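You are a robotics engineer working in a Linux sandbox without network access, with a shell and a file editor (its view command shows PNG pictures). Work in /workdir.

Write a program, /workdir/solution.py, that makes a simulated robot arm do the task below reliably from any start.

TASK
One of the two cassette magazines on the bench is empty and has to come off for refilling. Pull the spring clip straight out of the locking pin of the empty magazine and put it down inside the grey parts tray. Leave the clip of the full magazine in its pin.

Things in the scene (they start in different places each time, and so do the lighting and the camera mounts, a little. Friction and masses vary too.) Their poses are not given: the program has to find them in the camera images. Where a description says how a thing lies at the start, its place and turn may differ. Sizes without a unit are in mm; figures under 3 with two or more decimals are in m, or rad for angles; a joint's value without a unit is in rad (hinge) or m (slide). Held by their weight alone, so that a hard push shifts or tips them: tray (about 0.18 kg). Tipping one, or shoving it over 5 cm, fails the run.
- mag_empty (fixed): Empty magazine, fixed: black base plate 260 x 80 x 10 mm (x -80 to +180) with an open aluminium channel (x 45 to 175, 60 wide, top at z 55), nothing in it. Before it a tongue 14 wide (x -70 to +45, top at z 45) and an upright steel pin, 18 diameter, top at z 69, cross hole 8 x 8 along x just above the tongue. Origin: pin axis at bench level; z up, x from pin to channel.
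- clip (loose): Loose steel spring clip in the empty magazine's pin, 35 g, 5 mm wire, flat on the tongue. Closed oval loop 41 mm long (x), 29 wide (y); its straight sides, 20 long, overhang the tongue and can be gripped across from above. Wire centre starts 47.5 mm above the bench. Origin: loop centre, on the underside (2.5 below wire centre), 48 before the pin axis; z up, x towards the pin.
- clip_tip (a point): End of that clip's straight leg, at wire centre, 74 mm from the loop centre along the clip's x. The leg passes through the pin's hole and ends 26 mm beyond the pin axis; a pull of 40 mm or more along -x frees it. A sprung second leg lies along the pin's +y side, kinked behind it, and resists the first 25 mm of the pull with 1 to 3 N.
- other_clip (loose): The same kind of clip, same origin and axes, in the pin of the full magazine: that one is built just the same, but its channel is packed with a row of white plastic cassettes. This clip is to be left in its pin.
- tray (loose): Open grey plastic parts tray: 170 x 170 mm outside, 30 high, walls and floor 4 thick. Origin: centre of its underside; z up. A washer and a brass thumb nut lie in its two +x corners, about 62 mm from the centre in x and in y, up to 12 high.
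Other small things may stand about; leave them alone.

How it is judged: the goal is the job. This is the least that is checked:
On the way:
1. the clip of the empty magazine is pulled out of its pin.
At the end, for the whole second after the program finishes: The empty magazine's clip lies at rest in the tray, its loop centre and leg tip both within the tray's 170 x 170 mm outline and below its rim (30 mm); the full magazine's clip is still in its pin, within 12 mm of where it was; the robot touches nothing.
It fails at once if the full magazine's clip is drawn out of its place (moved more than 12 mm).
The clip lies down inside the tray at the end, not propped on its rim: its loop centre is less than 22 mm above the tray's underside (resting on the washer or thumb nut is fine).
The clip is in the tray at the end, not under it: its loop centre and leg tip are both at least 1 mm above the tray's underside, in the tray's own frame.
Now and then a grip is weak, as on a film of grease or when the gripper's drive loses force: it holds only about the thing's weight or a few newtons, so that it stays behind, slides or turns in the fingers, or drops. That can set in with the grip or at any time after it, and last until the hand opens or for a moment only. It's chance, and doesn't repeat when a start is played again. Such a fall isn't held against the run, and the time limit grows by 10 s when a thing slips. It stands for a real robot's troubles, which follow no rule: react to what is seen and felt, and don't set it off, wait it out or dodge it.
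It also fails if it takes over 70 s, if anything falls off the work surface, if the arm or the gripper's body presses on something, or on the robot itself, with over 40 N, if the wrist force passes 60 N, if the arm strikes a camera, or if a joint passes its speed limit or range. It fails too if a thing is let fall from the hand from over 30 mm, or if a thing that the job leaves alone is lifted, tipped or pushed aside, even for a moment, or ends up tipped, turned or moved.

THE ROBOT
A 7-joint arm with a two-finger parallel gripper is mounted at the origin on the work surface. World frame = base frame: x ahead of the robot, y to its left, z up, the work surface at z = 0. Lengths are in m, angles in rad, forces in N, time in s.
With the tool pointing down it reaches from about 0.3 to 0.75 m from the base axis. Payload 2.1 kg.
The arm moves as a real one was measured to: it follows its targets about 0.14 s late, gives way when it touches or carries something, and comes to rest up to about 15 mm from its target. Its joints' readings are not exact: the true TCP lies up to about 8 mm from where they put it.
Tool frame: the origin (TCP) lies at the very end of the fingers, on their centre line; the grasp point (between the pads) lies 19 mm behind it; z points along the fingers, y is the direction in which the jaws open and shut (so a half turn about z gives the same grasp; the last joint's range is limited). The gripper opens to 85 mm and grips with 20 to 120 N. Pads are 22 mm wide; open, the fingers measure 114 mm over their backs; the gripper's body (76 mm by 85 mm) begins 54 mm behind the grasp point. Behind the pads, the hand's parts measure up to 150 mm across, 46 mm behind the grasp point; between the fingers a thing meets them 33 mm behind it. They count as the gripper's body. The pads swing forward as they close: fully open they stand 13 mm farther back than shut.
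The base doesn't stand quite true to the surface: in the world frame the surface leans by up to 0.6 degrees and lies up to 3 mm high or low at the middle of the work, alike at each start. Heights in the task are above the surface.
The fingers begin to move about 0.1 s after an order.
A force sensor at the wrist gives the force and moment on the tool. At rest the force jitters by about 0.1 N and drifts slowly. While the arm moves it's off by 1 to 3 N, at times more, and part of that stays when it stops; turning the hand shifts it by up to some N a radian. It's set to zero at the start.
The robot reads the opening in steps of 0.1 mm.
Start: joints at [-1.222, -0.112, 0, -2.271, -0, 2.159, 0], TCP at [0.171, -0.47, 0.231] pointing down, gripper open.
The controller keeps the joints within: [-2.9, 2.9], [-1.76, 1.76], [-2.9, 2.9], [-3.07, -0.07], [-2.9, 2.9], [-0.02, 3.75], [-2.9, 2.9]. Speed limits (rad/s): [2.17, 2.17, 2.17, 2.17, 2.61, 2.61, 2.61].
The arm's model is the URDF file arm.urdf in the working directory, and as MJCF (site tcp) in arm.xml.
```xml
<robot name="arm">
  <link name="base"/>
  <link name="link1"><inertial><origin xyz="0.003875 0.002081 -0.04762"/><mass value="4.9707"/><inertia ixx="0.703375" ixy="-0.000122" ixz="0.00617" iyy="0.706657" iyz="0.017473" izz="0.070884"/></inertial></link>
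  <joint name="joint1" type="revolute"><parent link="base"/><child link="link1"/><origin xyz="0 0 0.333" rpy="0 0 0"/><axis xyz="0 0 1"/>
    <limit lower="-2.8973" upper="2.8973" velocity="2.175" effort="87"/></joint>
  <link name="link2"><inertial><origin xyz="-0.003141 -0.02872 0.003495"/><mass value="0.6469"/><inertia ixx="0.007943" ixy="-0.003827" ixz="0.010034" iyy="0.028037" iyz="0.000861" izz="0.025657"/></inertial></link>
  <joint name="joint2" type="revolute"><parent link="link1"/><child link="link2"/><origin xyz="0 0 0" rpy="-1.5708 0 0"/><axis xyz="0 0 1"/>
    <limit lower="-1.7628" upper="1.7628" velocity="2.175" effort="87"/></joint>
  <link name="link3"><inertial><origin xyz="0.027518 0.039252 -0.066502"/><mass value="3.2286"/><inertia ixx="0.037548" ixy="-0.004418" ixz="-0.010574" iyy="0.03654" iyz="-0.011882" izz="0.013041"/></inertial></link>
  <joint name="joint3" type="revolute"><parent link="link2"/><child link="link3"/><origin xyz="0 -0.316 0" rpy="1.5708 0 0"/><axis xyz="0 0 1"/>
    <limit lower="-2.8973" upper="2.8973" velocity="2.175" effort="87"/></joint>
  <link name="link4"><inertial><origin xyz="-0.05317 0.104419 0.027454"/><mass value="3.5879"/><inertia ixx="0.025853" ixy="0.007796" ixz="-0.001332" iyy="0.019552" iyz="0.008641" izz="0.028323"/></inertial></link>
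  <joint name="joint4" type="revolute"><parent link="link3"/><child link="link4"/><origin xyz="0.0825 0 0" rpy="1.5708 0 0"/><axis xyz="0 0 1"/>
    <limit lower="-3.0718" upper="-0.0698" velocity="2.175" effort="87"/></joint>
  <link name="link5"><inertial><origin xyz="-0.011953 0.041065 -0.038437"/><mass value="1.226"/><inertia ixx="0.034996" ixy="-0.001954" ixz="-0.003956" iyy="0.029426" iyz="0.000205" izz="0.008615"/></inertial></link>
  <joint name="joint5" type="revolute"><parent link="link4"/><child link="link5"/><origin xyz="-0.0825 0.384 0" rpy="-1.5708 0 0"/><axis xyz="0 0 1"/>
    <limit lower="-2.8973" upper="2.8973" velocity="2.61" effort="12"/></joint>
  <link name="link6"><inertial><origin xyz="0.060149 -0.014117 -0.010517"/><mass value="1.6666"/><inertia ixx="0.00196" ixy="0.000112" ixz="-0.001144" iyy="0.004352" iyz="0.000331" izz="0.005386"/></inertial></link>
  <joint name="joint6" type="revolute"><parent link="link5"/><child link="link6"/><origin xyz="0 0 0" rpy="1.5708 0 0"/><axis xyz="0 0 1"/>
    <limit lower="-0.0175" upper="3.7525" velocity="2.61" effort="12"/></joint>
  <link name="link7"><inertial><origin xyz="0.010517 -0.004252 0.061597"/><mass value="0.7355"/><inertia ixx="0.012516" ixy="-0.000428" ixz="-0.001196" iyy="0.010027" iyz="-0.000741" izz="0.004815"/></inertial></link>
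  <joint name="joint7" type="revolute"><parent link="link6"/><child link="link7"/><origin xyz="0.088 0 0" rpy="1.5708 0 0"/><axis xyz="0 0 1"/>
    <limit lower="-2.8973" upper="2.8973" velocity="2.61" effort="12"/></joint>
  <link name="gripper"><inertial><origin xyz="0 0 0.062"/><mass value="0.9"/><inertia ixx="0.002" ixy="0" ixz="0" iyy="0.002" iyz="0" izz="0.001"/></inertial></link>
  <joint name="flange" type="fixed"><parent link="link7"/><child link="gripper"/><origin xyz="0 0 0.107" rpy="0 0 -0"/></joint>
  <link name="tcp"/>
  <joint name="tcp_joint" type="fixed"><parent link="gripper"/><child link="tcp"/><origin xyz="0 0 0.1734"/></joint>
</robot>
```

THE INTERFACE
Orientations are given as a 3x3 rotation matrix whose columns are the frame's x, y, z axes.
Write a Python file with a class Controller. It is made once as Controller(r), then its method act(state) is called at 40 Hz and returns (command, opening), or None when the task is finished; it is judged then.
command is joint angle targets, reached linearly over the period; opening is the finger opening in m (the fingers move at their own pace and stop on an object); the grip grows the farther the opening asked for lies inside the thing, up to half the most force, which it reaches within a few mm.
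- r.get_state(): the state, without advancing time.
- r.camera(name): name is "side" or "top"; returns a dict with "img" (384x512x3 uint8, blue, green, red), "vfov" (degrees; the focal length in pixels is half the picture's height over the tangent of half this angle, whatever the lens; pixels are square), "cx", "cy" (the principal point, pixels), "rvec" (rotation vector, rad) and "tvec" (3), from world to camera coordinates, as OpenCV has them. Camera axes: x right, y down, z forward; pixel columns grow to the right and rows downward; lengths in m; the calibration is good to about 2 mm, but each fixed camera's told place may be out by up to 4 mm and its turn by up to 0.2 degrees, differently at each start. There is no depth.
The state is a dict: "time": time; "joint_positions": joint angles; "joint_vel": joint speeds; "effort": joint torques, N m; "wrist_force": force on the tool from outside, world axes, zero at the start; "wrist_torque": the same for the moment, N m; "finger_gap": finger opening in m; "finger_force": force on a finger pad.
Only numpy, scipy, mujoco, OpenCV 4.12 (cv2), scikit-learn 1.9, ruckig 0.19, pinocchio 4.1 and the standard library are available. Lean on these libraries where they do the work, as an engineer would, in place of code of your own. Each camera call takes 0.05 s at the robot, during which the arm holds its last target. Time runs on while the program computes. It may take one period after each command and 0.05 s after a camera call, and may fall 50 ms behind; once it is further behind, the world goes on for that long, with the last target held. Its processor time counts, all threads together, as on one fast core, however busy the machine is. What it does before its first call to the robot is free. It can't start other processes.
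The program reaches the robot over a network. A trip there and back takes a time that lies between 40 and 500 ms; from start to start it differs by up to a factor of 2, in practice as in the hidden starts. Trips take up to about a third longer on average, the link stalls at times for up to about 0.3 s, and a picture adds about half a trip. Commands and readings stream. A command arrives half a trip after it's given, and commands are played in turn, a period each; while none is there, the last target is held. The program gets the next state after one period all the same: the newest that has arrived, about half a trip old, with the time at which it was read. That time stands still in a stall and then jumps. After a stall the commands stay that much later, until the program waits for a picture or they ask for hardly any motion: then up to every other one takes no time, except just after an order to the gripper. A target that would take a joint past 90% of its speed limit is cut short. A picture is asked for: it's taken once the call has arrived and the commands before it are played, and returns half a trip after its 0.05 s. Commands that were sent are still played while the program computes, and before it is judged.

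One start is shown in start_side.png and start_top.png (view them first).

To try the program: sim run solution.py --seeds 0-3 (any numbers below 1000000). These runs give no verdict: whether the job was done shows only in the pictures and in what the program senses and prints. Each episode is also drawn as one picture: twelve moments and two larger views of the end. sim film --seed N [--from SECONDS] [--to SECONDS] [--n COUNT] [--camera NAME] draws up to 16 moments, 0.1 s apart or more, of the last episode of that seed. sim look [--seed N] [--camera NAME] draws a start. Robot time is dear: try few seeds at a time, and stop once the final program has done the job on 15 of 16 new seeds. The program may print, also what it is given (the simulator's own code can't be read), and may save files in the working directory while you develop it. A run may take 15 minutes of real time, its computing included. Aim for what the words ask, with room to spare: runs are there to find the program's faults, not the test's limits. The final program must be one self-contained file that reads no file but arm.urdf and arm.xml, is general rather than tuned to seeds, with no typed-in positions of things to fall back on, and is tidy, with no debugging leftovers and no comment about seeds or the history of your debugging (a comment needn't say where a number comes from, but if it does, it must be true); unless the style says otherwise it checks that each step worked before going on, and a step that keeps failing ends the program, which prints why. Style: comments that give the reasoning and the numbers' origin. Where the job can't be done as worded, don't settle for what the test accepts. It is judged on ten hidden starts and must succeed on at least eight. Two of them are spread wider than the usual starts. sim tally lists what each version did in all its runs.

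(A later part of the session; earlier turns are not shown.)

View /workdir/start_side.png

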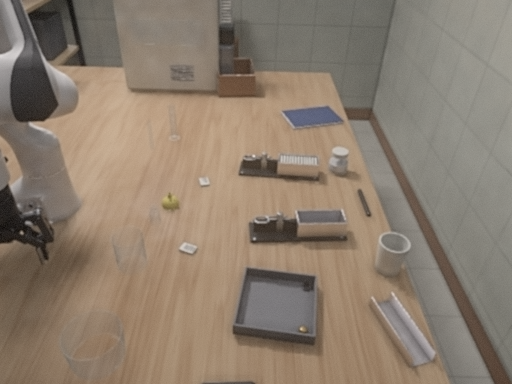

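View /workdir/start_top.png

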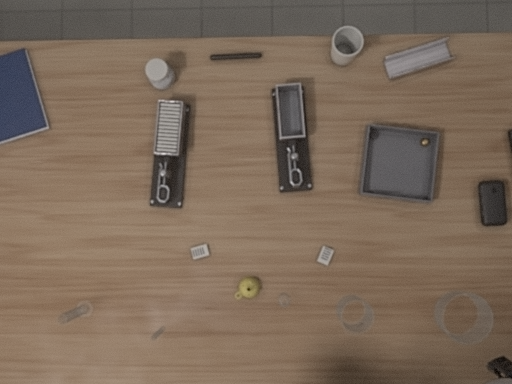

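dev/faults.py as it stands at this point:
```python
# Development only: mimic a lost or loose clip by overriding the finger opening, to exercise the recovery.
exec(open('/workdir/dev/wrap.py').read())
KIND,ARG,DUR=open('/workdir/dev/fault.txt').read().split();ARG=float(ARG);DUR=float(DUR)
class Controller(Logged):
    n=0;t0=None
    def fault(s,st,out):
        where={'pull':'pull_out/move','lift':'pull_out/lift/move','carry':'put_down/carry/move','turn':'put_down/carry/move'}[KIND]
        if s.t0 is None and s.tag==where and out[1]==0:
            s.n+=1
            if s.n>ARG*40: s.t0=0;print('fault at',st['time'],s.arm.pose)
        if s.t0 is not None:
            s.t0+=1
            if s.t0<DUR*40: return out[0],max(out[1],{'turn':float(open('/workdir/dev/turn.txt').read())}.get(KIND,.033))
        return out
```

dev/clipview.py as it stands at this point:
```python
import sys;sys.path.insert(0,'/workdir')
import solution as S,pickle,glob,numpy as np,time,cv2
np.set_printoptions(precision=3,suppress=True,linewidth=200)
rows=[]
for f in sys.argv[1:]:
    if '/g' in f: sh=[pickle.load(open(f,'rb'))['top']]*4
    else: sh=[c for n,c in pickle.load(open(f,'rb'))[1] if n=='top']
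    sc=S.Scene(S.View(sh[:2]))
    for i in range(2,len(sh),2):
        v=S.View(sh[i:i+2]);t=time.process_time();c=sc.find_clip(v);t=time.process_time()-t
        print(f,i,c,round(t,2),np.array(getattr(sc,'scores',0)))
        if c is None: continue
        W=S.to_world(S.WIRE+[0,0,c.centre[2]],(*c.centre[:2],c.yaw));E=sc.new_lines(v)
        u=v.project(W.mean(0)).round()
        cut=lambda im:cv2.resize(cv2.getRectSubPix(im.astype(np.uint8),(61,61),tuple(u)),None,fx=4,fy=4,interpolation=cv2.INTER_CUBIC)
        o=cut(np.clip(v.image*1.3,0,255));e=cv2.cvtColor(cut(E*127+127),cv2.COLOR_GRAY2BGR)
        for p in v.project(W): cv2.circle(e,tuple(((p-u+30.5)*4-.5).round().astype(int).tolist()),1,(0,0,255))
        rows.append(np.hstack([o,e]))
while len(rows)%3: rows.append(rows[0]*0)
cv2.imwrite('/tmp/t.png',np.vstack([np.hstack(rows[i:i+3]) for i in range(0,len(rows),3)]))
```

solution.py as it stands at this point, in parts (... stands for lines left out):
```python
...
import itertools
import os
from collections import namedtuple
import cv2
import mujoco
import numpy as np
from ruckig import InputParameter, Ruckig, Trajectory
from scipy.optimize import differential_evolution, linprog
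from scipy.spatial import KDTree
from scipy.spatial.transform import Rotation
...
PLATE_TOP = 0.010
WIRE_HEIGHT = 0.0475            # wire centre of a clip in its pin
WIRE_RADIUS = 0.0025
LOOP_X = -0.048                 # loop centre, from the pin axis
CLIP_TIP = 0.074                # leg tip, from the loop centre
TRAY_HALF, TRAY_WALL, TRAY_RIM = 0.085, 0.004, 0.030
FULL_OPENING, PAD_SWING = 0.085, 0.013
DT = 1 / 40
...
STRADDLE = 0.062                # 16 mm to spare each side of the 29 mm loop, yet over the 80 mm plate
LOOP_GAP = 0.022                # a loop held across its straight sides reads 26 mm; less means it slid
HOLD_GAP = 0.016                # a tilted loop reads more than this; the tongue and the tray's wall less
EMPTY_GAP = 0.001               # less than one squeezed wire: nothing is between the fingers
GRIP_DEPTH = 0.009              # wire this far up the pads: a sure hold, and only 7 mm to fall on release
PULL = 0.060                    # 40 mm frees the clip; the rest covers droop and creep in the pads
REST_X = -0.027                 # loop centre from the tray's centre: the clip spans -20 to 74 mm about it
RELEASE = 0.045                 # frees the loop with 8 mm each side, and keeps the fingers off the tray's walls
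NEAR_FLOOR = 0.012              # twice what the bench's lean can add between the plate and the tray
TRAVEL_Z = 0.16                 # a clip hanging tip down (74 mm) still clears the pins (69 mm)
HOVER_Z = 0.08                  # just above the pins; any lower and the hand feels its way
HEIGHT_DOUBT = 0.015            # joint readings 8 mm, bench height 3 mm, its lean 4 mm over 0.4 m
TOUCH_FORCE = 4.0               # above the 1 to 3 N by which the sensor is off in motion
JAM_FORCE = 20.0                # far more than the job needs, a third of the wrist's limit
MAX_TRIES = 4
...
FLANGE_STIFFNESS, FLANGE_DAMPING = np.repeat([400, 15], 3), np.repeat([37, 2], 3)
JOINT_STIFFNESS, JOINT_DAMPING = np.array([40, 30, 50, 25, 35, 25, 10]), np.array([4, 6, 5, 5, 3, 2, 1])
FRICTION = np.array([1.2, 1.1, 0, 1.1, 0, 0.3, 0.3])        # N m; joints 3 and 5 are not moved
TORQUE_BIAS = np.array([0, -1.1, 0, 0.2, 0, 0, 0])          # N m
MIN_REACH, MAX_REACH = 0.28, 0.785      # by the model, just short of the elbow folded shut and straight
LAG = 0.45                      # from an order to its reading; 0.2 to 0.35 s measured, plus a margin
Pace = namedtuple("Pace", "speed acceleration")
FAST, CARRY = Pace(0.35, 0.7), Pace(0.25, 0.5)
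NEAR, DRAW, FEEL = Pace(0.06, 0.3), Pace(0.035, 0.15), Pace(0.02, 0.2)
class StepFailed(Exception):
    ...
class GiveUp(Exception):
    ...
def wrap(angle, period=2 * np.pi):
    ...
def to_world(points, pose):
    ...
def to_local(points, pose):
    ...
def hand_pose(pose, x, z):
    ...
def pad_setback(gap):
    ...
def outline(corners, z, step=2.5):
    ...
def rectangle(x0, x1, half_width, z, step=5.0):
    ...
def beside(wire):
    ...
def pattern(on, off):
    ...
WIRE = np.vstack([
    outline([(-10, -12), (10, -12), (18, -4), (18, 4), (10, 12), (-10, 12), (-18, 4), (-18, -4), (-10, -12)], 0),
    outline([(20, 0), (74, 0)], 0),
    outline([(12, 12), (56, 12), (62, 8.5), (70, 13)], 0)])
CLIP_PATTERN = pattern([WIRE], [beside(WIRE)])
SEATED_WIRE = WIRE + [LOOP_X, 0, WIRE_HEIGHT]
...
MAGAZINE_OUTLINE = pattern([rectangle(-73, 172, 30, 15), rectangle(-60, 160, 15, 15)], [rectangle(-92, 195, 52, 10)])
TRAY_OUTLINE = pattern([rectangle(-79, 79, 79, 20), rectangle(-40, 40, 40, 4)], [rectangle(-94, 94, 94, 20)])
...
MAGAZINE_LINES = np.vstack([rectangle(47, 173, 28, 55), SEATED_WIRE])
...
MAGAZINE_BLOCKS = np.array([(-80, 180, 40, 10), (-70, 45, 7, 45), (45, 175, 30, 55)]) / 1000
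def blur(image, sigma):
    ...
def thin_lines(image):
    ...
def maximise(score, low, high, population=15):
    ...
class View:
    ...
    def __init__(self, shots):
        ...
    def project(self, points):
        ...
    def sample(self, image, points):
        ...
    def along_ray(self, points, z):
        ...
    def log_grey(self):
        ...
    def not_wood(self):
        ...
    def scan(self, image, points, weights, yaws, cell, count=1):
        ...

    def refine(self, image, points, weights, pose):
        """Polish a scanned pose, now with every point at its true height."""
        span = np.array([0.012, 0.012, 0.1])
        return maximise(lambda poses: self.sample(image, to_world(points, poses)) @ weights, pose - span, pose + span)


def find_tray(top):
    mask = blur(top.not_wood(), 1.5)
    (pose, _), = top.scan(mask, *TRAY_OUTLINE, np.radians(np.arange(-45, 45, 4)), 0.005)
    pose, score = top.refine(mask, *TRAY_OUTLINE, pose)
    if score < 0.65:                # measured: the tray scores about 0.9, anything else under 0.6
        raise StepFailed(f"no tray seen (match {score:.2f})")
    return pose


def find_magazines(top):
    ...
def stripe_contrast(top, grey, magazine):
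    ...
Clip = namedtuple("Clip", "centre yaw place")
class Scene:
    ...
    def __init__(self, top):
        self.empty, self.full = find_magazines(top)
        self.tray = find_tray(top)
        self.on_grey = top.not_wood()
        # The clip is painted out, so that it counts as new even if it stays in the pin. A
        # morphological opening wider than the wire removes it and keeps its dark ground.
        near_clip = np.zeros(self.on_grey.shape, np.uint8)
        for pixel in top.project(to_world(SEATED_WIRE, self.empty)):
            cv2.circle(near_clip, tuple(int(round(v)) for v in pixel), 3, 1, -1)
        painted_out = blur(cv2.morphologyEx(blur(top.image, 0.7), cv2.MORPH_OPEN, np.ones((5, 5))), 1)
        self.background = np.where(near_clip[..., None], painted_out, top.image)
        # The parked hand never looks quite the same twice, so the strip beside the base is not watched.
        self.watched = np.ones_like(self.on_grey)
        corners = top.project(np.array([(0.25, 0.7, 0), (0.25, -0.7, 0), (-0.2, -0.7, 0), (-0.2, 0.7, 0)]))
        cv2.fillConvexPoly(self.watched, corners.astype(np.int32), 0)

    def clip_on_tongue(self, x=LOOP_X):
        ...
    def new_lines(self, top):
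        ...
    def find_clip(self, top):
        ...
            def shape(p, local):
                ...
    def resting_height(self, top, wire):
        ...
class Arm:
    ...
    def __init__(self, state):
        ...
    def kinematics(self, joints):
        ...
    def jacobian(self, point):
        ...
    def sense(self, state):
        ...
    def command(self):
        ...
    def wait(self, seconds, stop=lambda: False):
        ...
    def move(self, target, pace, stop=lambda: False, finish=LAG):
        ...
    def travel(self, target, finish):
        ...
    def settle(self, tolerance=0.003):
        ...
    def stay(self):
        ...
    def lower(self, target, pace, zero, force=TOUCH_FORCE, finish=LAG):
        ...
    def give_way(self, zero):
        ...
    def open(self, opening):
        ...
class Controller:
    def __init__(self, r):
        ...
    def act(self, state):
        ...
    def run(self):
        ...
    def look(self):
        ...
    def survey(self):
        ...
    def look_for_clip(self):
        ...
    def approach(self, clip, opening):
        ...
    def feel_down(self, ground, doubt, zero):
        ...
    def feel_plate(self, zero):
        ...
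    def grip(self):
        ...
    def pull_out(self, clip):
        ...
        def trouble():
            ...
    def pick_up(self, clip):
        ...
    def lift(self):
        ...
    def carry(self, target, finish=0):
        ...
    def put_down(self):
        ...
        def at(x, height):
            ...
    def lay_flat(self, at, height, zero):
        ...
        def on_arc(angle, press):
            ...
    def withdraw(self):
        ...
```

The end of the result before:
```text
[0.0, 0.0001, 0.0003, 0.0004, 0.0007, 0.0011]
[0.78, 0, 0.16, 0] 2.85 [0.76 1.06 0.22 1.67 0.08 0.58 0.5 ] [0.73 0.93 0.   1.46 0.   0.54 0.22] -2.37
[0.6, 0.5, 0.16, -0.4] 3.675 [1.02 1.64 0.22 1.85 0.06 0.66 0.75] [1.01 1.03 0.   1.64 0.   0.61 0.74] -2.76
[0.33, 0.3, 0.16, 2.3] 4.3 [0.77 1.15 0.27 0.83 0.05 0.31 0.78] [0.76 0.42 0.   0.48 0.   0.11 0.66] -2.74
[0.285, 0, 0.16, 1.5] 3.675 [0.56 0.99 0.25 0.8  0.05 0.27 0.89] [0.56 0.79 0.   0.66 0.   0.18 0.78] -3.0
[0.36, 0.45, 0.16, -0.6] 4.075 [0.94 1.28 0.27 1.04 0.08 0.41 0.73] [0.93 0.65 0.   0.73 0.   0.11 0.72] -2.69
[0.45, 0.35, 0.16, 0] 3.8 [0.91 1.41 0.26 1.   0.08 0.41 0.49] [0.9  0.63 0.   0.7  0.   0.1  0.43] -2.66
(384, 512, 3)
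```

```bash
cd /workdir; cat > /tmp/lk.py <<'E'
import sys;sys.path.insert(0,'/workdir')
import solution as S,pickle,glob,numpy as np,cv2
np.set_printoptions(precision=3,suppress=True,linewidth=200)
T=[pickle.load(open(f,'rb'))['top'] for f in glob.glob('data/g*.pkl')]
cal=dict(T[0],rvec=np.mean([t['rvec'] for t in T],0),tvec=np.mean([t['tvec'] for t in T],0));R=[];tiles=[]
for f in sorted(glob.glob('looks/*.png')):
    im=cv2.imread(f);top=S.View([dict(cal,img=im)])
    try: sc=S.Scene(top)
    except Exception as e: print(f,e);continue
    g=top.log_grey();L=S.thin_lines(g);P=(sc.empty,sc.full)
    R.append([*[top.sample(L,S.to_world(S.MAGAZINE_LINES,p)).mean() for p in P],S.stripe_contrast(top,g,sc.full)/S.stripe_contrast(top,g,sc.empty),top.sample(S.blur(top.not_wood(),1.5),S.to_world(S.TRAY_OUTLINE[0],sc.tray))@S.TRAY_OUTLINE[1],*sc.empty,np.hypot(*sc.empty[:2]),np.hypot(*sc.tray[:2]),sc.tray[2]])
    for pts,c in ((S.to_world(S.MAGAZINE_LINES,sc.empty),(0,0,255)),(S.to_world(S.rectangle(-85,85,85,30),sc.tray),(0,255,0))):
        for p in top.project(pts): cv2.circle(im,tuple(p.round().astype(int).tolist()),0,c)
    tiles.append(cv2.resize(im[50:290,50:460],None,fx=.75,fy=.75,interpolation=cv2.INTER_AREA))
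R=np.array(R);print(len(R),R.min(0),R.max(0),sep='\n')
while len(tiles)%6: tiles.append(tiles[0]*0)
cv2.imwrite('/tmp/t.png',np.vstack([np.hstack(tiles[i:i+6]) for i in range(0,len(tiles),6)]))
E
python /tmp/lk.py
```

View /tmp/t.png

```text
60
[ 0.232  0.192 10.408  0.718  0.468 -0.377 -0.245  0.484  0.508 -0.181]
[ 0.467  0.39  77.839  0.94   0.692  0.437  0.244  0.696  0.723  0.211]
```

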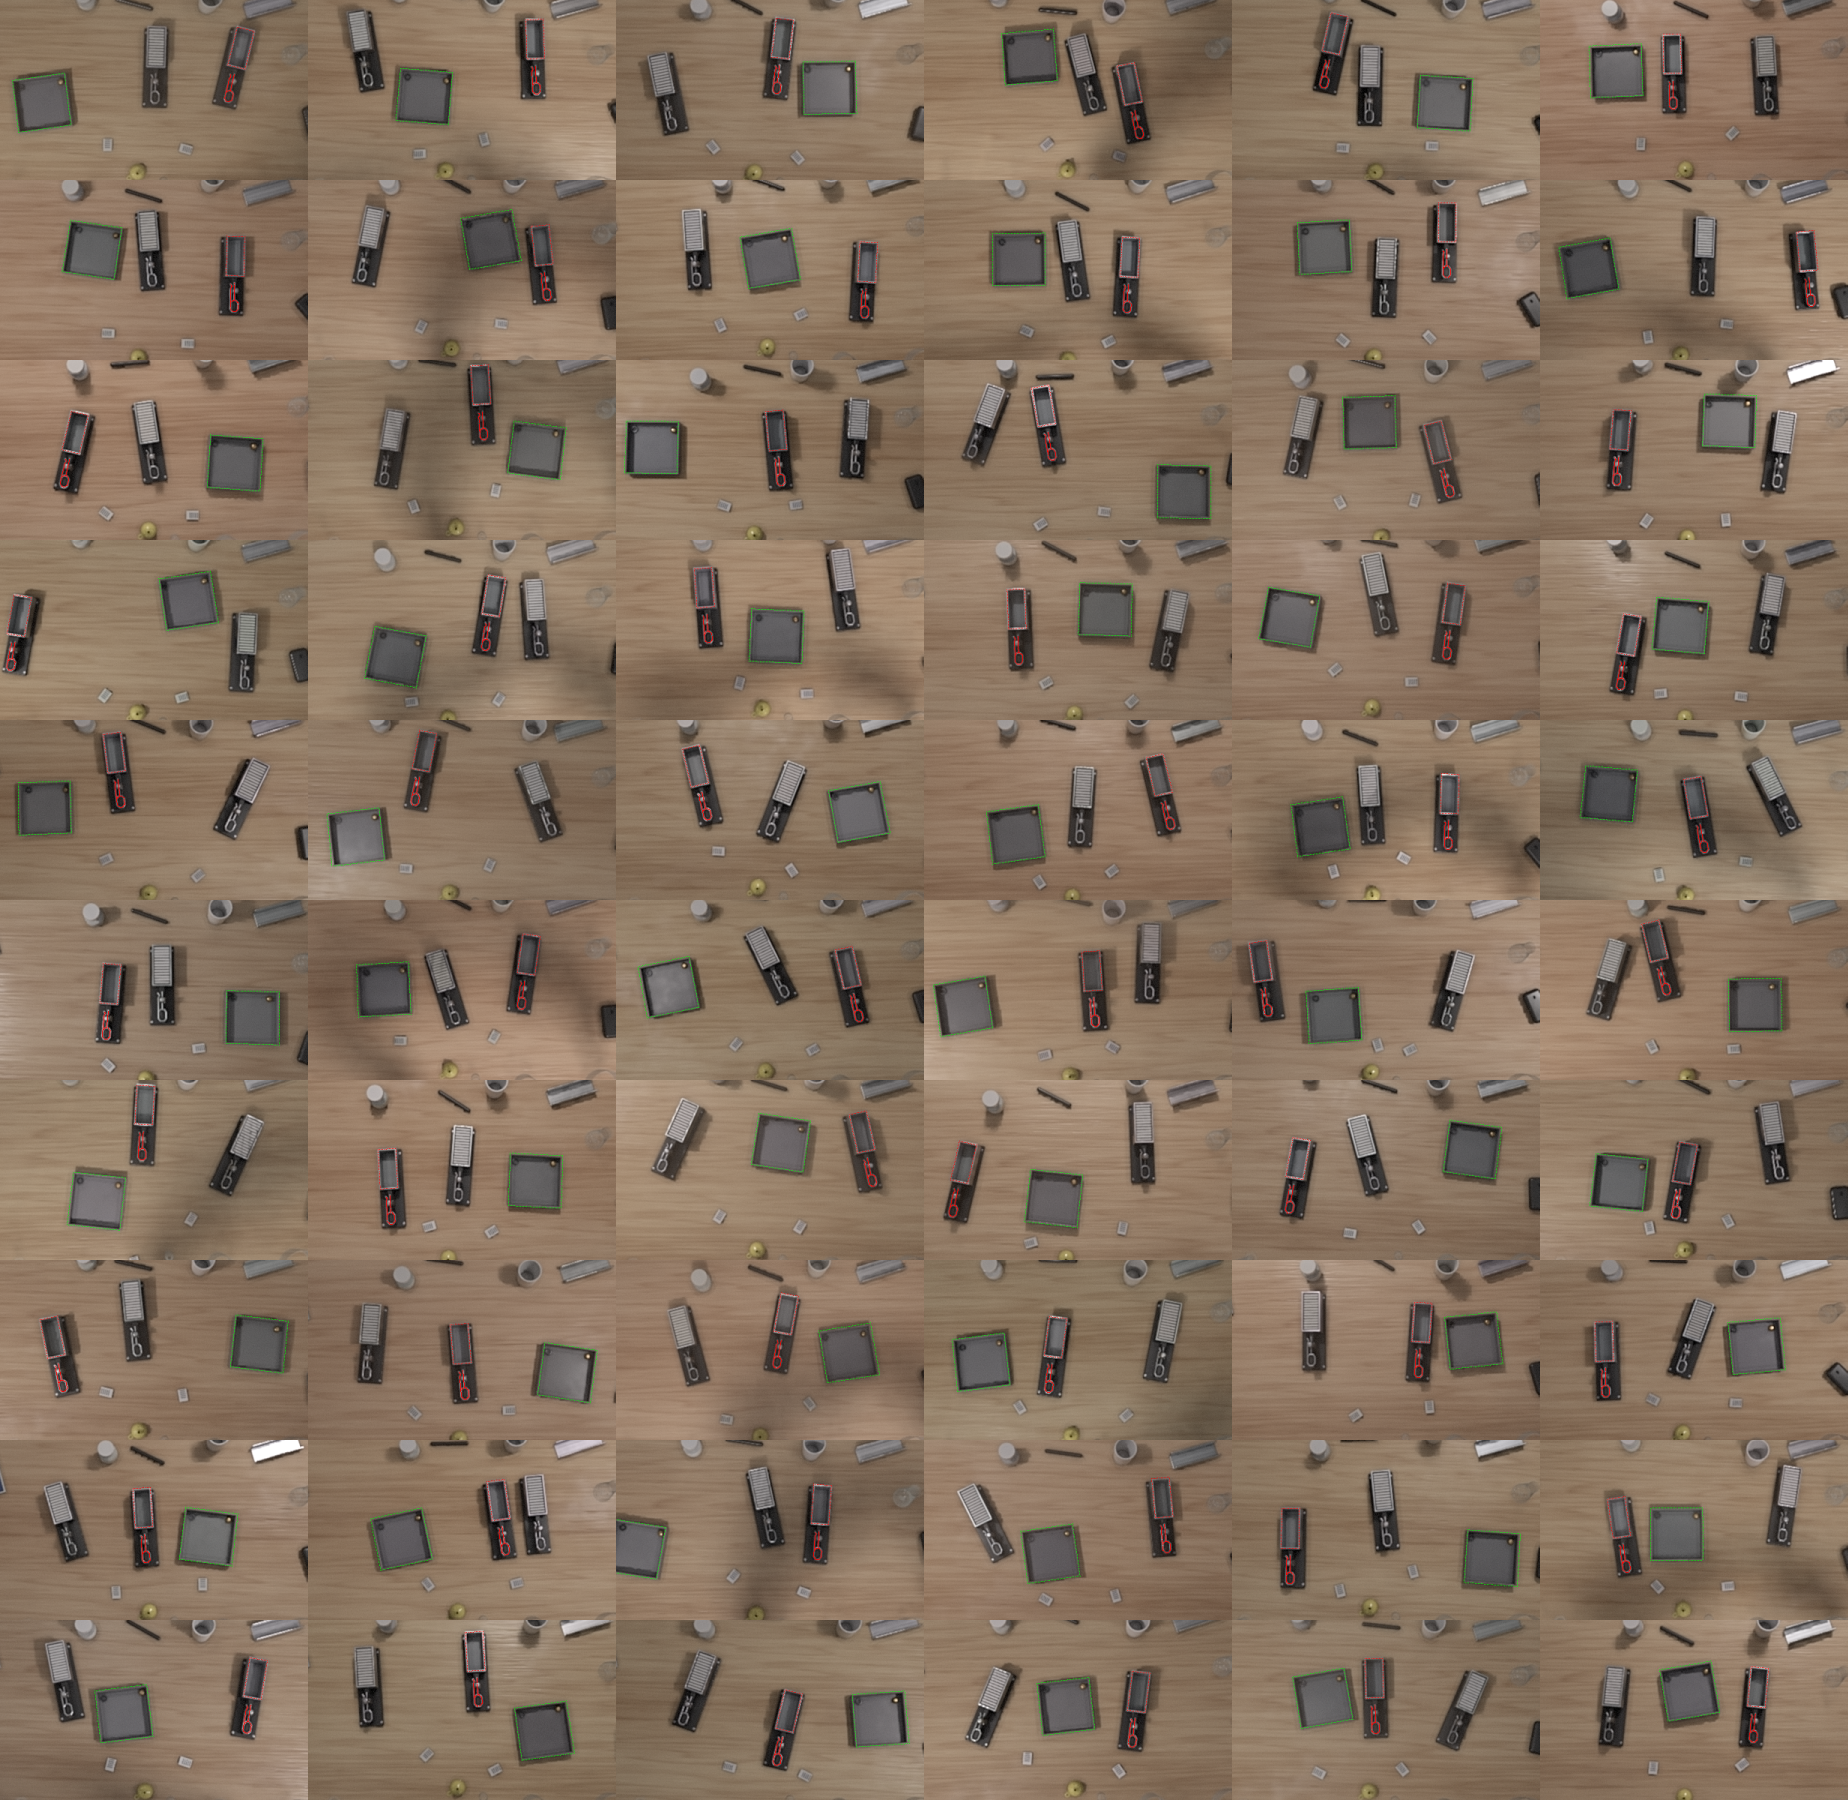

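```bash
cd /workdir; python - <<'E'
s=open('solution.py').read()
def rep(a,b):
    global s
    assert s.count(a)==1,a
    s=s.replace(a,b)
rep('''def find_tray(top):
    mask = blur(top.not_wood(), 1.5)
''','''def find_tray(top, magazines):
    """Planar pose of the tray. The magazines are blanked out, since two side by side look much like one."""
    mask = top.not_wood()
    solid = np.vstack([rectangle(-82, 182, 42, 0), rectangle(45, 177, 32, 55)])
    for pose in magazines:
        cv2.fillConvexPoly(mask, cv2.convexHull(top.project(to_world(solid, pose)).round().astype(np.int32)), 0)
    mask = blur(mask, 1.5)
''')
rep("find_tray(top)\n","find_tray(top, (self.empty, self.full))\n")
open('solution.py','w').write(s)
E
cat > /tmp/lk2.py <<'E'
exec(open('/tmp/lk.py').read().split("for f in sorted")[0])
old=S.View.scan
def scan(s,im,p,w,y,c,count=1):
    if p is S.TRAY_OUTLINE[0]:
        r=old(s,im,p,w,y,c,6);a=s.refine(im,p,w,r[0][0])[1];R.append([a,max([s.refine(im,p,w,x[0])[1] for x in r if np.hypot(*(x[0]-r[0][0])[:2])>.12]+[0])]);return r[:1]
    return old(s,im,p,w,y,c,count)
S.View.scan=scan
for f in sorted(glob.glob('looks/*.png')): S.Scene(S.View([dict(cal,img=cv2.imread(f))]))
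R=np.array(R);print(np.sort(R[:,0])[:5],np.sort(R[:,1])[-5:])
E
python /tmp/lk2.py; mv data/r_* old/
echo carry 0.5 0.5 > dev/fault.txt; sim run dev/faults.py --seeds 20; echo carry 1.3 0.5 > dev/fault.txt; sim run dev/faults.py --seeds 30,31; echo pull 1.2 1.0 > dev/fault.txt; sim run dev/faults.py --seeds 32; python dev/clipview.py $(ls -tr data/r_*.pkl) >/dev/null
```

View /tmp/t.png

```text
[0.718 0.739 0.766 0.774 0.783] [0.521 0.521 0.523 0.526 0.592]
seed 20: ran (43.66 s, 2.74 s of it while the program computed)
  peaks (forces smoothed over 0.04 s; joint_speed as a share of its limit): {'wrist_N': 10.56, 'joint_speed': 0.45}
  printed:
    fault at 14.4917 [0.424 0.139 0.159 0.017]
    Try failed: the clip fell out of the fingers.
      seen [0.459 0.029 0.002] yaw 0.23 elsewhere in tray frame [-0.048  0.303  0.002] mag frame [-0.067 -0.126  0.002]
      seen [ 0.539 -0.265  0.006] yaw 0.32 tray in tray frame [-0.027 -0.     0.006] mag frame [ 0.01  -0.42   0.006]
    Done: the clip is seen lying in the tray.
    /workdir/data/r_26896.pkl bench 0.004733827856189844 mag [0.525 0.156 0.01 ] tray [ 0.566 -0.259  0.198]
seed 20 drawn, picture: /workdir/pics/film_36_20.png
1 run
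seed 30: ran (47.95 s, 2.47 s of it while the program computed)
  peaks (forces smoothed over 0.04 s; joint_speed as a share of its limit): {'wrist_N': 10.17, 'joint_speed': 0.5}
  printed:
    fault at 16.4083 [ 0.463 -0.159  0.162 -0.006]
    Try failed: the clip fell out of the fingers.
      seen [ 0.469 -0.047  0.002] yaw 0.14 elsewhere in tray frame [ 0.048 -0.341  0.002] mag frame [-0.081  0.303  0.002]
      seen [0.453 0.289 0.006] yaw -0.04 tray in tray frame [-0.02  -0.012  0.006] mag frame [-0.081  0.639  0.006]
    Done: the clip is seen lying in the tray.
    /workdir/data/r_27888.pkl bench 0.005008954012795559 mag [ 0.565 -0.345  0.05 ] tray [ 0.474  0.297 -0.155]
seed 31: ran (24.35 s, 1.4 s of it while the program computed)
  peaks (forces smoothed over 0.04 s; joint_speed as a share of its limit): {'wrist_N': 5.79, 'joint_speed': 0.41}
  printed:
    fault at 16.3 [ 0.591 -0.075  0.166 -0.073]
    Try failed: the clip fell out of the fingers.
      seen [0.642 0.007 0.006] yaw 0.1 tray in tray frame [-0.001 -0.064  0.006] mag frame [0.025 0.257 0.006]
    Done: the clip is seen lying in the tray.
    /workdir/data/r_27891.pkl bench 0.005301338749056951 mag [ 0.614 -0.25  -0.013] tray [ 0.652  0.071 -0.131]
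seed 30 drawn, picture: /workdir/pics/film_38_30.png
seed 31 drawn, picture: /workdir/pics/film_38_31.png
2 run
seed 32: ran (30.42 s, 1.38 s of it while the program computed)
  peaks (forces smoothed over 0.04 s; joint_speed as a share of its limit): {'wrist_N': 6.53, 'joint_speed': 0.41}
  printed:
    fault at 12.175 [0.448 0.403 0.043 0.019]
      seen [ 0.554 -0.293  0.006] yaw 6.15 tray in tray frame [-0.011  0.007  0.006] mag frame [ 0.019 -0.697  0.006]
    Done: the clip is seen lying in the tray.
    /workdir/data/r_29770.pkl bench 0.006016154732575031 mag [0.525 0.404 0.014] tray [ 0.565 -0.299  0.065]
seed 32 drawn, picture: /workdir/pics/film_39_32.png
1 run
```

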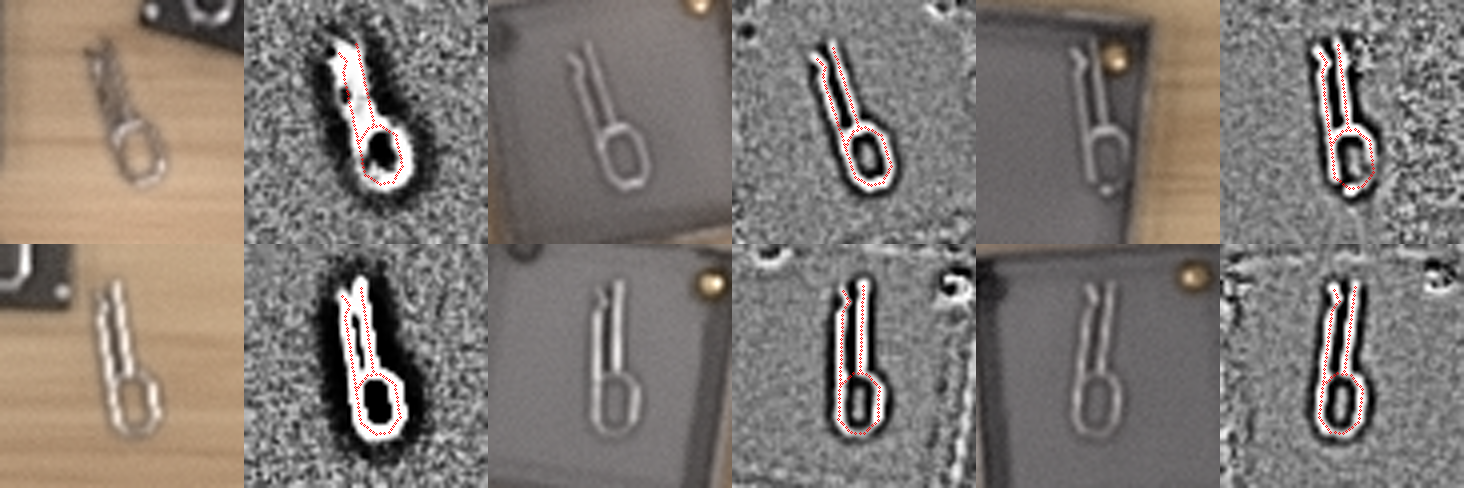

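```bash
cd /workdir; sed -i 's/if score < 0.65:                # measured: the tray scores about 0.9, anything else under 0.6/if score < 0.6:                 # measured: the tray scores 0.7 (in glare) to 0.95, anything else under 0.6/' solution.py; awk 'length>120{print FNR}' solution.py; sed -n 296,425p solution.py; sim run solution.py --seeds 1000-1007
```

```text
        for pixel in top.project(to_world(SEATED_WIRE, self.empty)):
            cv2.circle(near_clip, tuple(int(round(v)) for v in pixel), 3, 1, -1)
        painted_out = blur(cv2.morphologyEx(blur(top.image, 0.7), cv2.MORPH_OPEN, np.ones((5, 5))), 1)
        self.background = np.where(near_clip[..., None], painted_out, top.image)
        # The parked hand never looks quite the same twice, so the strip beside the base is not watched.
        self.watched = np.ones_like(self.on_grey)
        corners = top.project(np.array([(0.25, 0.7, 0), (0.25, -0.7, 0), (-0.2, -0.7, 0), (-0.2, 0.7, 0)]))
        cv2.fillConvexPoly(self.watched, corners.astype(np.int32), 0)

    def clip_on_tongue(self, x=LOOP_X):
        return Clip(hand_pose(self.empty, x, WIRE_HEIGHT)[:3], self.empty[2], "tongue")

    def new_lines(self, top):
        """Positive on steel wire that was not there before.

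        Steel is brighter than the plate and the tray. On wood it may be brighter or darker, but it
        is always bluer. Each is scaled by a faint clip's contrast, and capped so that one glint
        cannot outweigh a whole wire.
        """
        blue, green, red = cv2.split(np.log((top.image + 60) / (self.background + 60)))
        brighter, bluer = thin_lines(green) / 0.07, thin_lines(blue - red) / 0.007
        return np.tanh(self.on_grey * brighter + (1 - self.on_grey) * bluer) * self.watched

    def find_clip(self, top):
        """The clip as it lies now, or None."""
        lines = self.new_lines(top)
        points, weights = CLIP_PATTERN

        # Loose, either face up. A tilt shortens it in the picture, so its length and width are free too.
        fits = []
        for face in ([1, 1, 1], [1, -1, 1]):
            (start, _), = top.scan(lines, points * face, weights, np.radians(np.arange(0, 360, 6)), 0.0025)

            def shape(p, local):
                stretch = np.c_[p[:, 3:], np.ones(len(p))] * face
                return to_world(local * stretch[:, None], start + p[:, :3])

            p, score = maximise(lambda p: top.sample(lines, shape(p, points)) @ weights,
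                                (-0.012, -0.012, -0.2, 0.7, 0.6), (0.012, 0.012, 0.2, 1.06, 1.06), 30)
            fits.append((score, start + p[:3], shape(p[None], WIRE)[0]))
        score, pose, wire = max(fits, key=lambda fit: fit[0])

        # On the tongue it can only have slid along and swung a little. This simpler account wins a near tie.
        raised = points + [0, 0, WIRE_HEIGHT]
        p, on_tongue = maximise(lambda p: top.sample(lines, to_world(to_world(raised, p), self.empty)) @ weights,
                                (-0.092, -0.008, -0.2), (-0.028, 0.008, 0.2), 40)
        if max(score, on_tongue) < 0.6:     # measured: clips score 0.75 to 1.6, bare ground up to 0.55
            return None
        if on_tongue > max(0.85 * score, 0.8):
            return self.clip_on_tongue(p[0])

        centre = np.r_[pose[:2], 0]
        # All of the wire within the walls means that it lies on the floor; 2 mm is the fit's error.
        floor = TRAY_WALL + WIRE_RADIUS
        if abs(to_local(top.along_ray(wire, floor), self.tray)[:, :2]).max() < TRAY_HALF - TRAY_WALL + 0.002:
            return Clip(top.along_ray(centre, floor), pose[2], "tray")
        return Clip(top.along_ray(centre, self.resting_height(top, wire)), pose[2], "elsewhere")

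    def resting_height(self, top, wire):
        """Height of the loop centre once the clip has sunk as low as the things seen under its wire allow."""
        ground = np.zeros(len(wire))
        for magazine in (self.empty, self.full):
            for x0, x1, half_width, height in MAGAZINE_BLOCKS:
                x, y, _ = to_local(top.along_ray(wire, height), magazine).T
                ground[(x0 < x) & (x < x1) & (abs(y) < half_width - 0.001)] = height
        reach = abs(to_local(top.along_ray(wire, TRAY_RIM), self.tray)[:, :2]).max(axis=1)
        if reach.min() < TRAY_HALF - TRAY_WALL:
            ground[reach < TRAY_HALF] = np.where(reach[reach < TRAY_HALF] > TRAY_HALF - TRAY_WALL, TRAY_RIM, TRAY_WALL)
        # The clip is a plane, height = a + b x + c y: keep it above the ground, with its mass lowest.
        plane = np.c_[np.ones(len(WIRE)), WIRE[:, :2]]
        rest = linprog(plane.mean(axis=0), -plane, -ground, bounds=[(0, None), (-0.8, 0.8), (-0.8, 0.8)])
        return rest.x[0] + WIRE_RADIUS


# ========================================== Arm ===========================================

class Arm:
    """Straight-line moves of the hand. Methods that take time are generators: one yield, one period."""

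    def __init__(self, state):
        self.model = mujoco.MjModel.from_xml_path(os.path.join(os.path.dirname(os.path.abspath(__file__)), "arm.xml"))
        self.data = mujoco.MjData(self.model)
        self.forces = []
        self.sense(state)
        self.goal = self.pose.copy()
        self.goal_joints = self.joints.copy()
        self.velocity, self.acceleration = np.zeros(4), np.zeros(4)     # of the goal
        self.trim = np.zeros(3)     # learnt offset that makes the readings meet the goal
        self.opening = FULL_OPENING

    def kinematics(self, joints):
        """TCP position and rotation; also prepares the model for jacobian()."""
        self.data.qpos[:] = joints
        mujoco.mj_forward(self.model, self.data)
        site = self.data.site("tcp")
        return site.xpos.copy(), site.xmat.reshape(3, 3).copy()

    def jacobian(self, point):
        matrix = np.zeros((6, 7))
        mujoco.mj_jac(self.model, self.data, matrix[:3], matrix[3:], point, self.model.body("gripper").id)
        return matrix

    def sense(self, state):
        self.joints = np.array(state["joint_positions"])
        self.joint_speed = abs(np.array(state["joint_vel"])).max()
        self.gap, self.pad_force = state["finger_gap"], state["finger_force"]
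        position, rotation = self.kinematics(self.joints)
        self.pose = np.r_[position, np.arctan2(rotation[1, 0], rotation[0, 0])]
        self.forces = self.forces[-2:] + [state["wrist_force"]]
        self.force = np.median(self.forces, axis=0)     # a lone spike is not a touch

    def command(self):
        """Joint targets and opening for this period."""
        wanted = Rotation.from_euler("ZX", [self.goal[3], np.pi]).as_matrix()
        for _ in range(2):          # Newton steps; the goal moves little in a period
            position, rotation = self.kinematics(self.goal_joints)
            # Joint 3 is left out, so the elbow stays up and there is just one solution.
            inverse = np.linalg.pinv(self.jacobian(position) * [1, 1, 0, 1, 1, 1, 1])
            turn = Rotation.from_matrix(wanted @ rotation.T).as_rotvec()
            self.goal_joints += inverse @ np.r_[self.goal[:3] + self.trim - position, turn]

        speed, acceleration = (inverse[:, [0, 1, 2, 5]] @ rate for rate in (self.velocity, self.acceleration))
        flange = self.jacobian(self.data.body("gripper").xpos)
        stiffness = flange.T * FLANGE_STIFFNESS @ flange + np.diag(JOINT_STIFFNESS)
        damping = flange.T * FLANGE_DAMPING @ flange + np.diag(JOINT_DAMPING)
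        inertial = np.zeros(7)
        mujoco.mj_mulM(self.model, self.data, inertial, acceleration)
        # Friction is taken from the plan, not the readings, which come too late and would make it hunt.
        torque = inertial + damping @ speed + FRICTION * np.tanh(speed / 0.008) + TORQUE_BIAS
        self.velocity, self.acceleration = np.zeros(4), np.zeros(4)
seed 1000: ran (27.71 s, 1.35 s of it while the program computed)
  peaks (forces smoothed over 0.04 s; joint_speed as a share of its limit): {'wrist_N': 6.36, 'joint_speed': 0.37}
  printed:
    Done: the clip is seen lying in the tray.
seed 1001: ran (27.87 s, 1.37 s of it while the program computed)
  peaks (forces smoothed over 0.04 s; joint_speed as a share of its limit): {'wrist_N': 8.21, 'joint_speed': 0.45}
  printed:
    Done: the clip is seen lying in the tray.
seed 1002: ran (30.5 s, 1.31 s of it while the program computed)
  peaks (forces smoothed over 0.04 s; joint_speed as a share of its limit): {'wrist_N': 7.19, 'joint_speed': 0.46}
  printed:
    Done: the clip is seen lying in the tray.
seed 1003: ran (28.49 s, 1.38 s of it while the program computed)
  peaks (forces smoothed over 0.04 s; joint_speed as a share of its limit): {'wrist_N': 9.33, 'joint_speed': 0.46}
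  printed:
    Done: the clip is seen lying in the tray.
seed 1004: ran (30.67 s, 1.25 s of it while the program computed)
  peaks (forces smoothed over 0.04 s; joint_speed as a share of its limit): {'wrist_N': 7.61, 'joint_speed': 0.49}
  printed:
    Done: the clip is seen lying in the tray.
seed 1005: ran (33.2 s, 1.36 s of it while the program computed)
  peaks (forces smoothed over 0.04 s; joint_speed as a share of its limit): {'wrist_N': 8.58, 'joint_speed': 0.41}
  printed:
    Done: the clip is seen lying in the tray.
seed 1006: ran (28.51 s, 1.39 s of it while the program computed)
  peaks (forces smoothed over 0.04 s; joint_speed as a share of its limit): {'wrist_N': 6.18, 'joint_speed': 0.43}
  printed:
    Done: the clip is seen lying in the tray.
seed 1007: ran (30.21 s, 1.35 s of it while the program computed)
  peaks (forces smoothed over 0.04 s; joint_speed as a share of its limit): {'wrist_N': 9.69, 'joint_speed': 0.41}
  printed:
    Done: the clip is seen lying in the tray.
seed 1000 drawn, picture: /workdir/pics/film_47_1000.png
seed 1001 drawn, picture: /workdir/pics/film_47_1001.png
seed 1002 drawn, picture: /workdir/pics/film_47_1002.png
seed 1003 drawn, picture: /workdir/pics/film_47_1003.png
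seed 1004 drawn, picture: /workdir/pics/film_47_1004.png
seed 1005 drawn, picture: /workdir/pics/film_47_1005.png
seed 1006 drawn, picture: /workdir/pics/film_47_1006.png
seed 1007 drawn, picture: /workdir/pics/film_47_1007.png
8 run
```

```bash
cd /workdir; sim run solution.py --seeds 1008-1015 | grep -v drawn; python - <<'E'
import cv2,glob,numpy as np
T=[]
for s in range(1000,1016):
    im=cv2.imread(glob.glob(f'pics/film_*_{s}.png')[-1])[675:,:600][20:340,40:560].copy();cv2.putText(im,str(s),(5,310),0,.6,(0,255,255),2);T.append(im)
cv2.imwrite('/tmp/t.png',np.vstack([np.hstack(T[i:i+4]) for i in range(0,16,4)]))
E
sim tally
```

View /tmp/t.png

```text
seed 1008: ran (30.23 s, 1.38 s of it while the program computed)
  peaks (forces smoothed over 0.04 s; joint_speed as a share of its limit): {'wrist_N': 7.15, 'joint_speed': 0.49}
  printed:
    Done: the clip is seen lying in the tray.
seed 1009: ran (30.75 s, 1.38 s of it while the program computed)
  peaks (forces smoothed over 0.04 s; joint_speed as a share of its limit): {'wrist_N': 5.86, 'joint_speed': 0.47}
  printed:
    Done: the clip is seen lying in the tray.
seed 1010: ran (29.14 s, 1.38 s of it while the program computed)
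  peaks (forces smoothed over 0.04 s; joint_speed as a share of its limit): {'wrist_N': 8.68, 'joint_speed': 0.44}
  printed:
    Done: the clip is seen lying in the tray.
seed 1011: ran (29.61 s, 1.42 s of it while the program computed)
  peaks (forces smoothed over 0.04 s; joint_speed as a share of its limit): {'wrist_N': 10.52, 'joint_speed': 0.41}
  printed:
    Done: the clip is seen lying in the tray.
seed 1012: ran (28.68 s, 1.37 s of it while the program computed)
  peaks (forces smoothed over 0.04 s; joint_speed as a share of its limit): {'wrist_N': 9.28, 'joint_speed': 0.5}
  printed:
    Done: the clip is seen lying in the tray.
seed 1013: ran (30.36 s, 1.28 s of it while the program computed)
  peaks (forces smoothed over 0.04 s; joint_speed as a share of its limit): {'wrist_N': 9.55, 'joint_speed': 0.46}
  printed:
    Done: the clip is seen lying in the tray.
seed 1014: ran (29.62 s, 1.32 s of it while the program computed)
  peaks (forces smoothed over 0.04 s; joint_speed as a share of its limit): {'wrist_N': 9.06, 'joint_speed': 0.41}
  printed:
    Done: the clip is seen lying in the tray.
seed 1015: ran (29.3 s, 1.35 s of it while the program computed)
  peaks (forces smoothed over 0.04 s; joint_speed as a share of its limit): {'wrist_N': 13.4, 'joint_speed': 0.48}
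  printed:
    Done: the clip is seen lying in the tray.
8 run
version 1, dev/grab.py: 4 runs, on seeds 0-3; peak wrist force 0 N, highest fall 0 mm, largest shift of a thing to be left alone 0 mm
version 2, dev/grab.py: 12 runs, on seeds 4-15; peak wrist force 0 N, highest fall 0 mm, largest shift of a thing to be left alone 0 mm
version 3, dev/exp1.py: 1 runs, on seeds 1; peak wrist force 6 N, highest fall 6 mm, largest shift of a thing to be left alone 0 mm
version 4, dev/wrap.py: 3 runs, on seeds 2-4; peak wrist force 20 N, highest fall 62 mm, largest shift of a thing to be left alone 20 mm
version 5, dev/wrap.py: 4 runs, on seeds 2,4,7; peak wrist force 8 N, highest fall 3 mm, largest shift of a thing to be left alone 1 mm
version 6, dev/faults.py: 15 runs, on seeds 20-28,30-32; peak wrist force 23 N, highest fall 136 mm, largest shift of a thing to be left alone 3 mm
version 7, solution.py as it stands: 16 runs, on seeds 1000-1015; peak wrist force 13 N, highest fall 3 mm, largest shift of a thing to be left alone 2 mm
```

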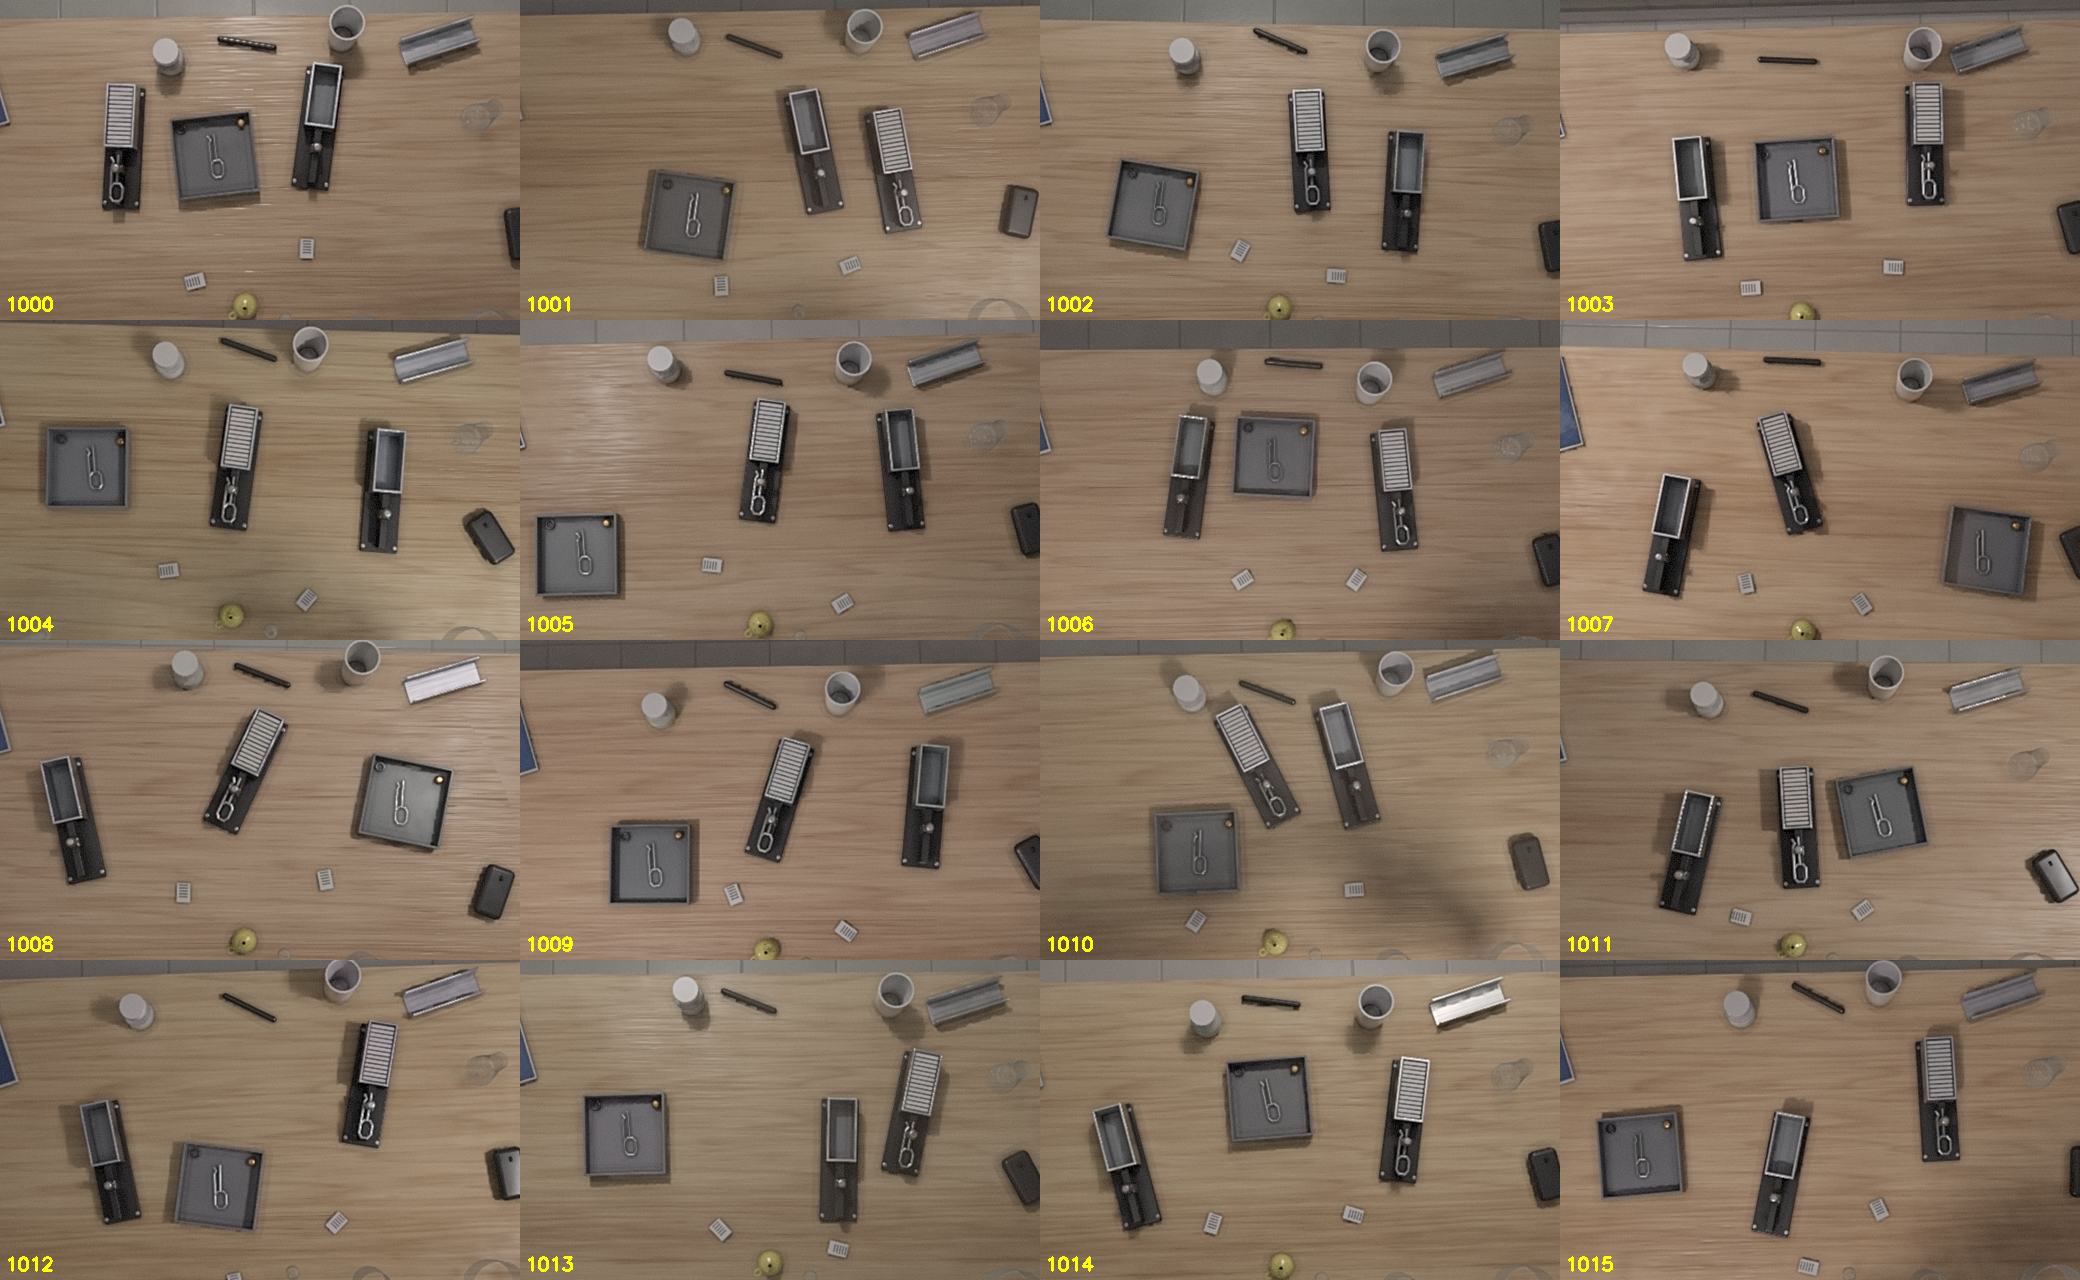

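```bash
cd /workdir; python - <<'E'
import sys;sys.path.insert(0,'/workdir')
import solution as S,pickle,glob,numpy as np
for f in sorted(glob.glob('old/r_*.pkl')+glob.glob('data/r_*.pkl')):
    sh=[c for n,c in pickle.load(open(f,'rb'))[1] if n=='top']
    if len(sh)<4: continue
    a,b=S.View(sh[:2]),S.View(sh[-2:]);sc=S.Scene(a);t=S.find_tray(b,(sc.empty,sc.full))
    w=np.full(len(S.SEATED_WIRE),1/len(S.SEATED_WIRE));c=[v.refine(S.thin_lines(v.log_grey()),S.SEATED_WIRE,w,sc.full)[0] for v in (a,b)]
    print(f,'tray %.1f mm, other clip %.1f mm'%(1000*np.hypot(*(t-sc.tray)[:2]),1000*np.hypot(*(c[0]-c[1])[:2])))
E
rm -rf looks __pycache__; sim tally solution.py
```

```text
data/r_26896.pkl tray 0.7 mm, other clip 0.1 mm
data/r_27888.pkl tray 1.4 mm, other clip 0.2 mm
data/r_27891.pkl tray 0.0 mm, other clip 0.1 mm
data/r_29770.pkl tray 0.6 mm, other clip 0.1 mm
old/r_11356.pkl tray 0.2 mm, other clip 0.1 mm
old/r_11357.pkl tray 0.7 mm, other clip 0.1 mm
old/r_13532.pkl tray 0.5 mm, other clip 0.0 mm
old/r_14524.pkl tray 0.2 mm, other clip 0.1 mm
old/r_14525.pkl tray 0.6 mm, other clip 0.1 mm
old/r_18049.pkl tray 0.5 mm, other clip 0.1 mm
old/r_20246.pkl tray 0.3 mm, other clip 0.5 mm
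old/r_20993.pkl tray 0.7 mm, other clip 0.1 mm
old/r_20994.pkl tray 0.9 mm, other clip 0.1 mm
old/r_4274.pkl tray 21.7 mm, other clip 0.1 mm
old/r_7725.pkl tray 0.2 mm, other clip 0.1 mm
old/r_7726.pkl tray 0.4 mm, other clip 0.0 mm
old/r_9549.pkl tray 0.4 mm, other clip 0.2 mm
old/r_9550.pkl tray 0.5 mm, other clip 0.1 mm
version 1, dev/grab.py: 4 runs, on seeds 0-3; peak wrist force 0 N, highest fall 0 mm, largest shift of a thing to be left alone 0 mm
version 2, dev/grab.py: 12 runs, on seeds 4-15; peak wrist force 0 N, highest fall 0 mm, largest shift of a thing to be left alone 0 mm
version 3, dev/exp1.py: 1 runs, on seeds 1; peak wrist force 6 N, highest fall 6 mm, largest shift of a thing to be left alone 0 mm
version 4, dev/wrap.py: 3 runs, on seeds 2-4; peak wrist force 20 N, highest fall 62 mm, largest shift of a thing to be left alone 20 mm
version 5, dev/wrap.py: 4 runs, on seeds 2,4,7; peak wrist force 8 N, highest fall 3 mm, largest shift of a thing to be left alone 1 mm
version 6, dev/faults.py: 15 runs, on seeds 20-28,30-32; peak wrist force 23 N, highest fall 136 mm, largest shift of a thing to be left alone 3 mm
version 7, solution.py as it stands: 16 runs, on seeds 1000-1015; peak wrist force 13 N, highest fall 3 mm, largest shift of a thing to be left alone 2 mm
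```

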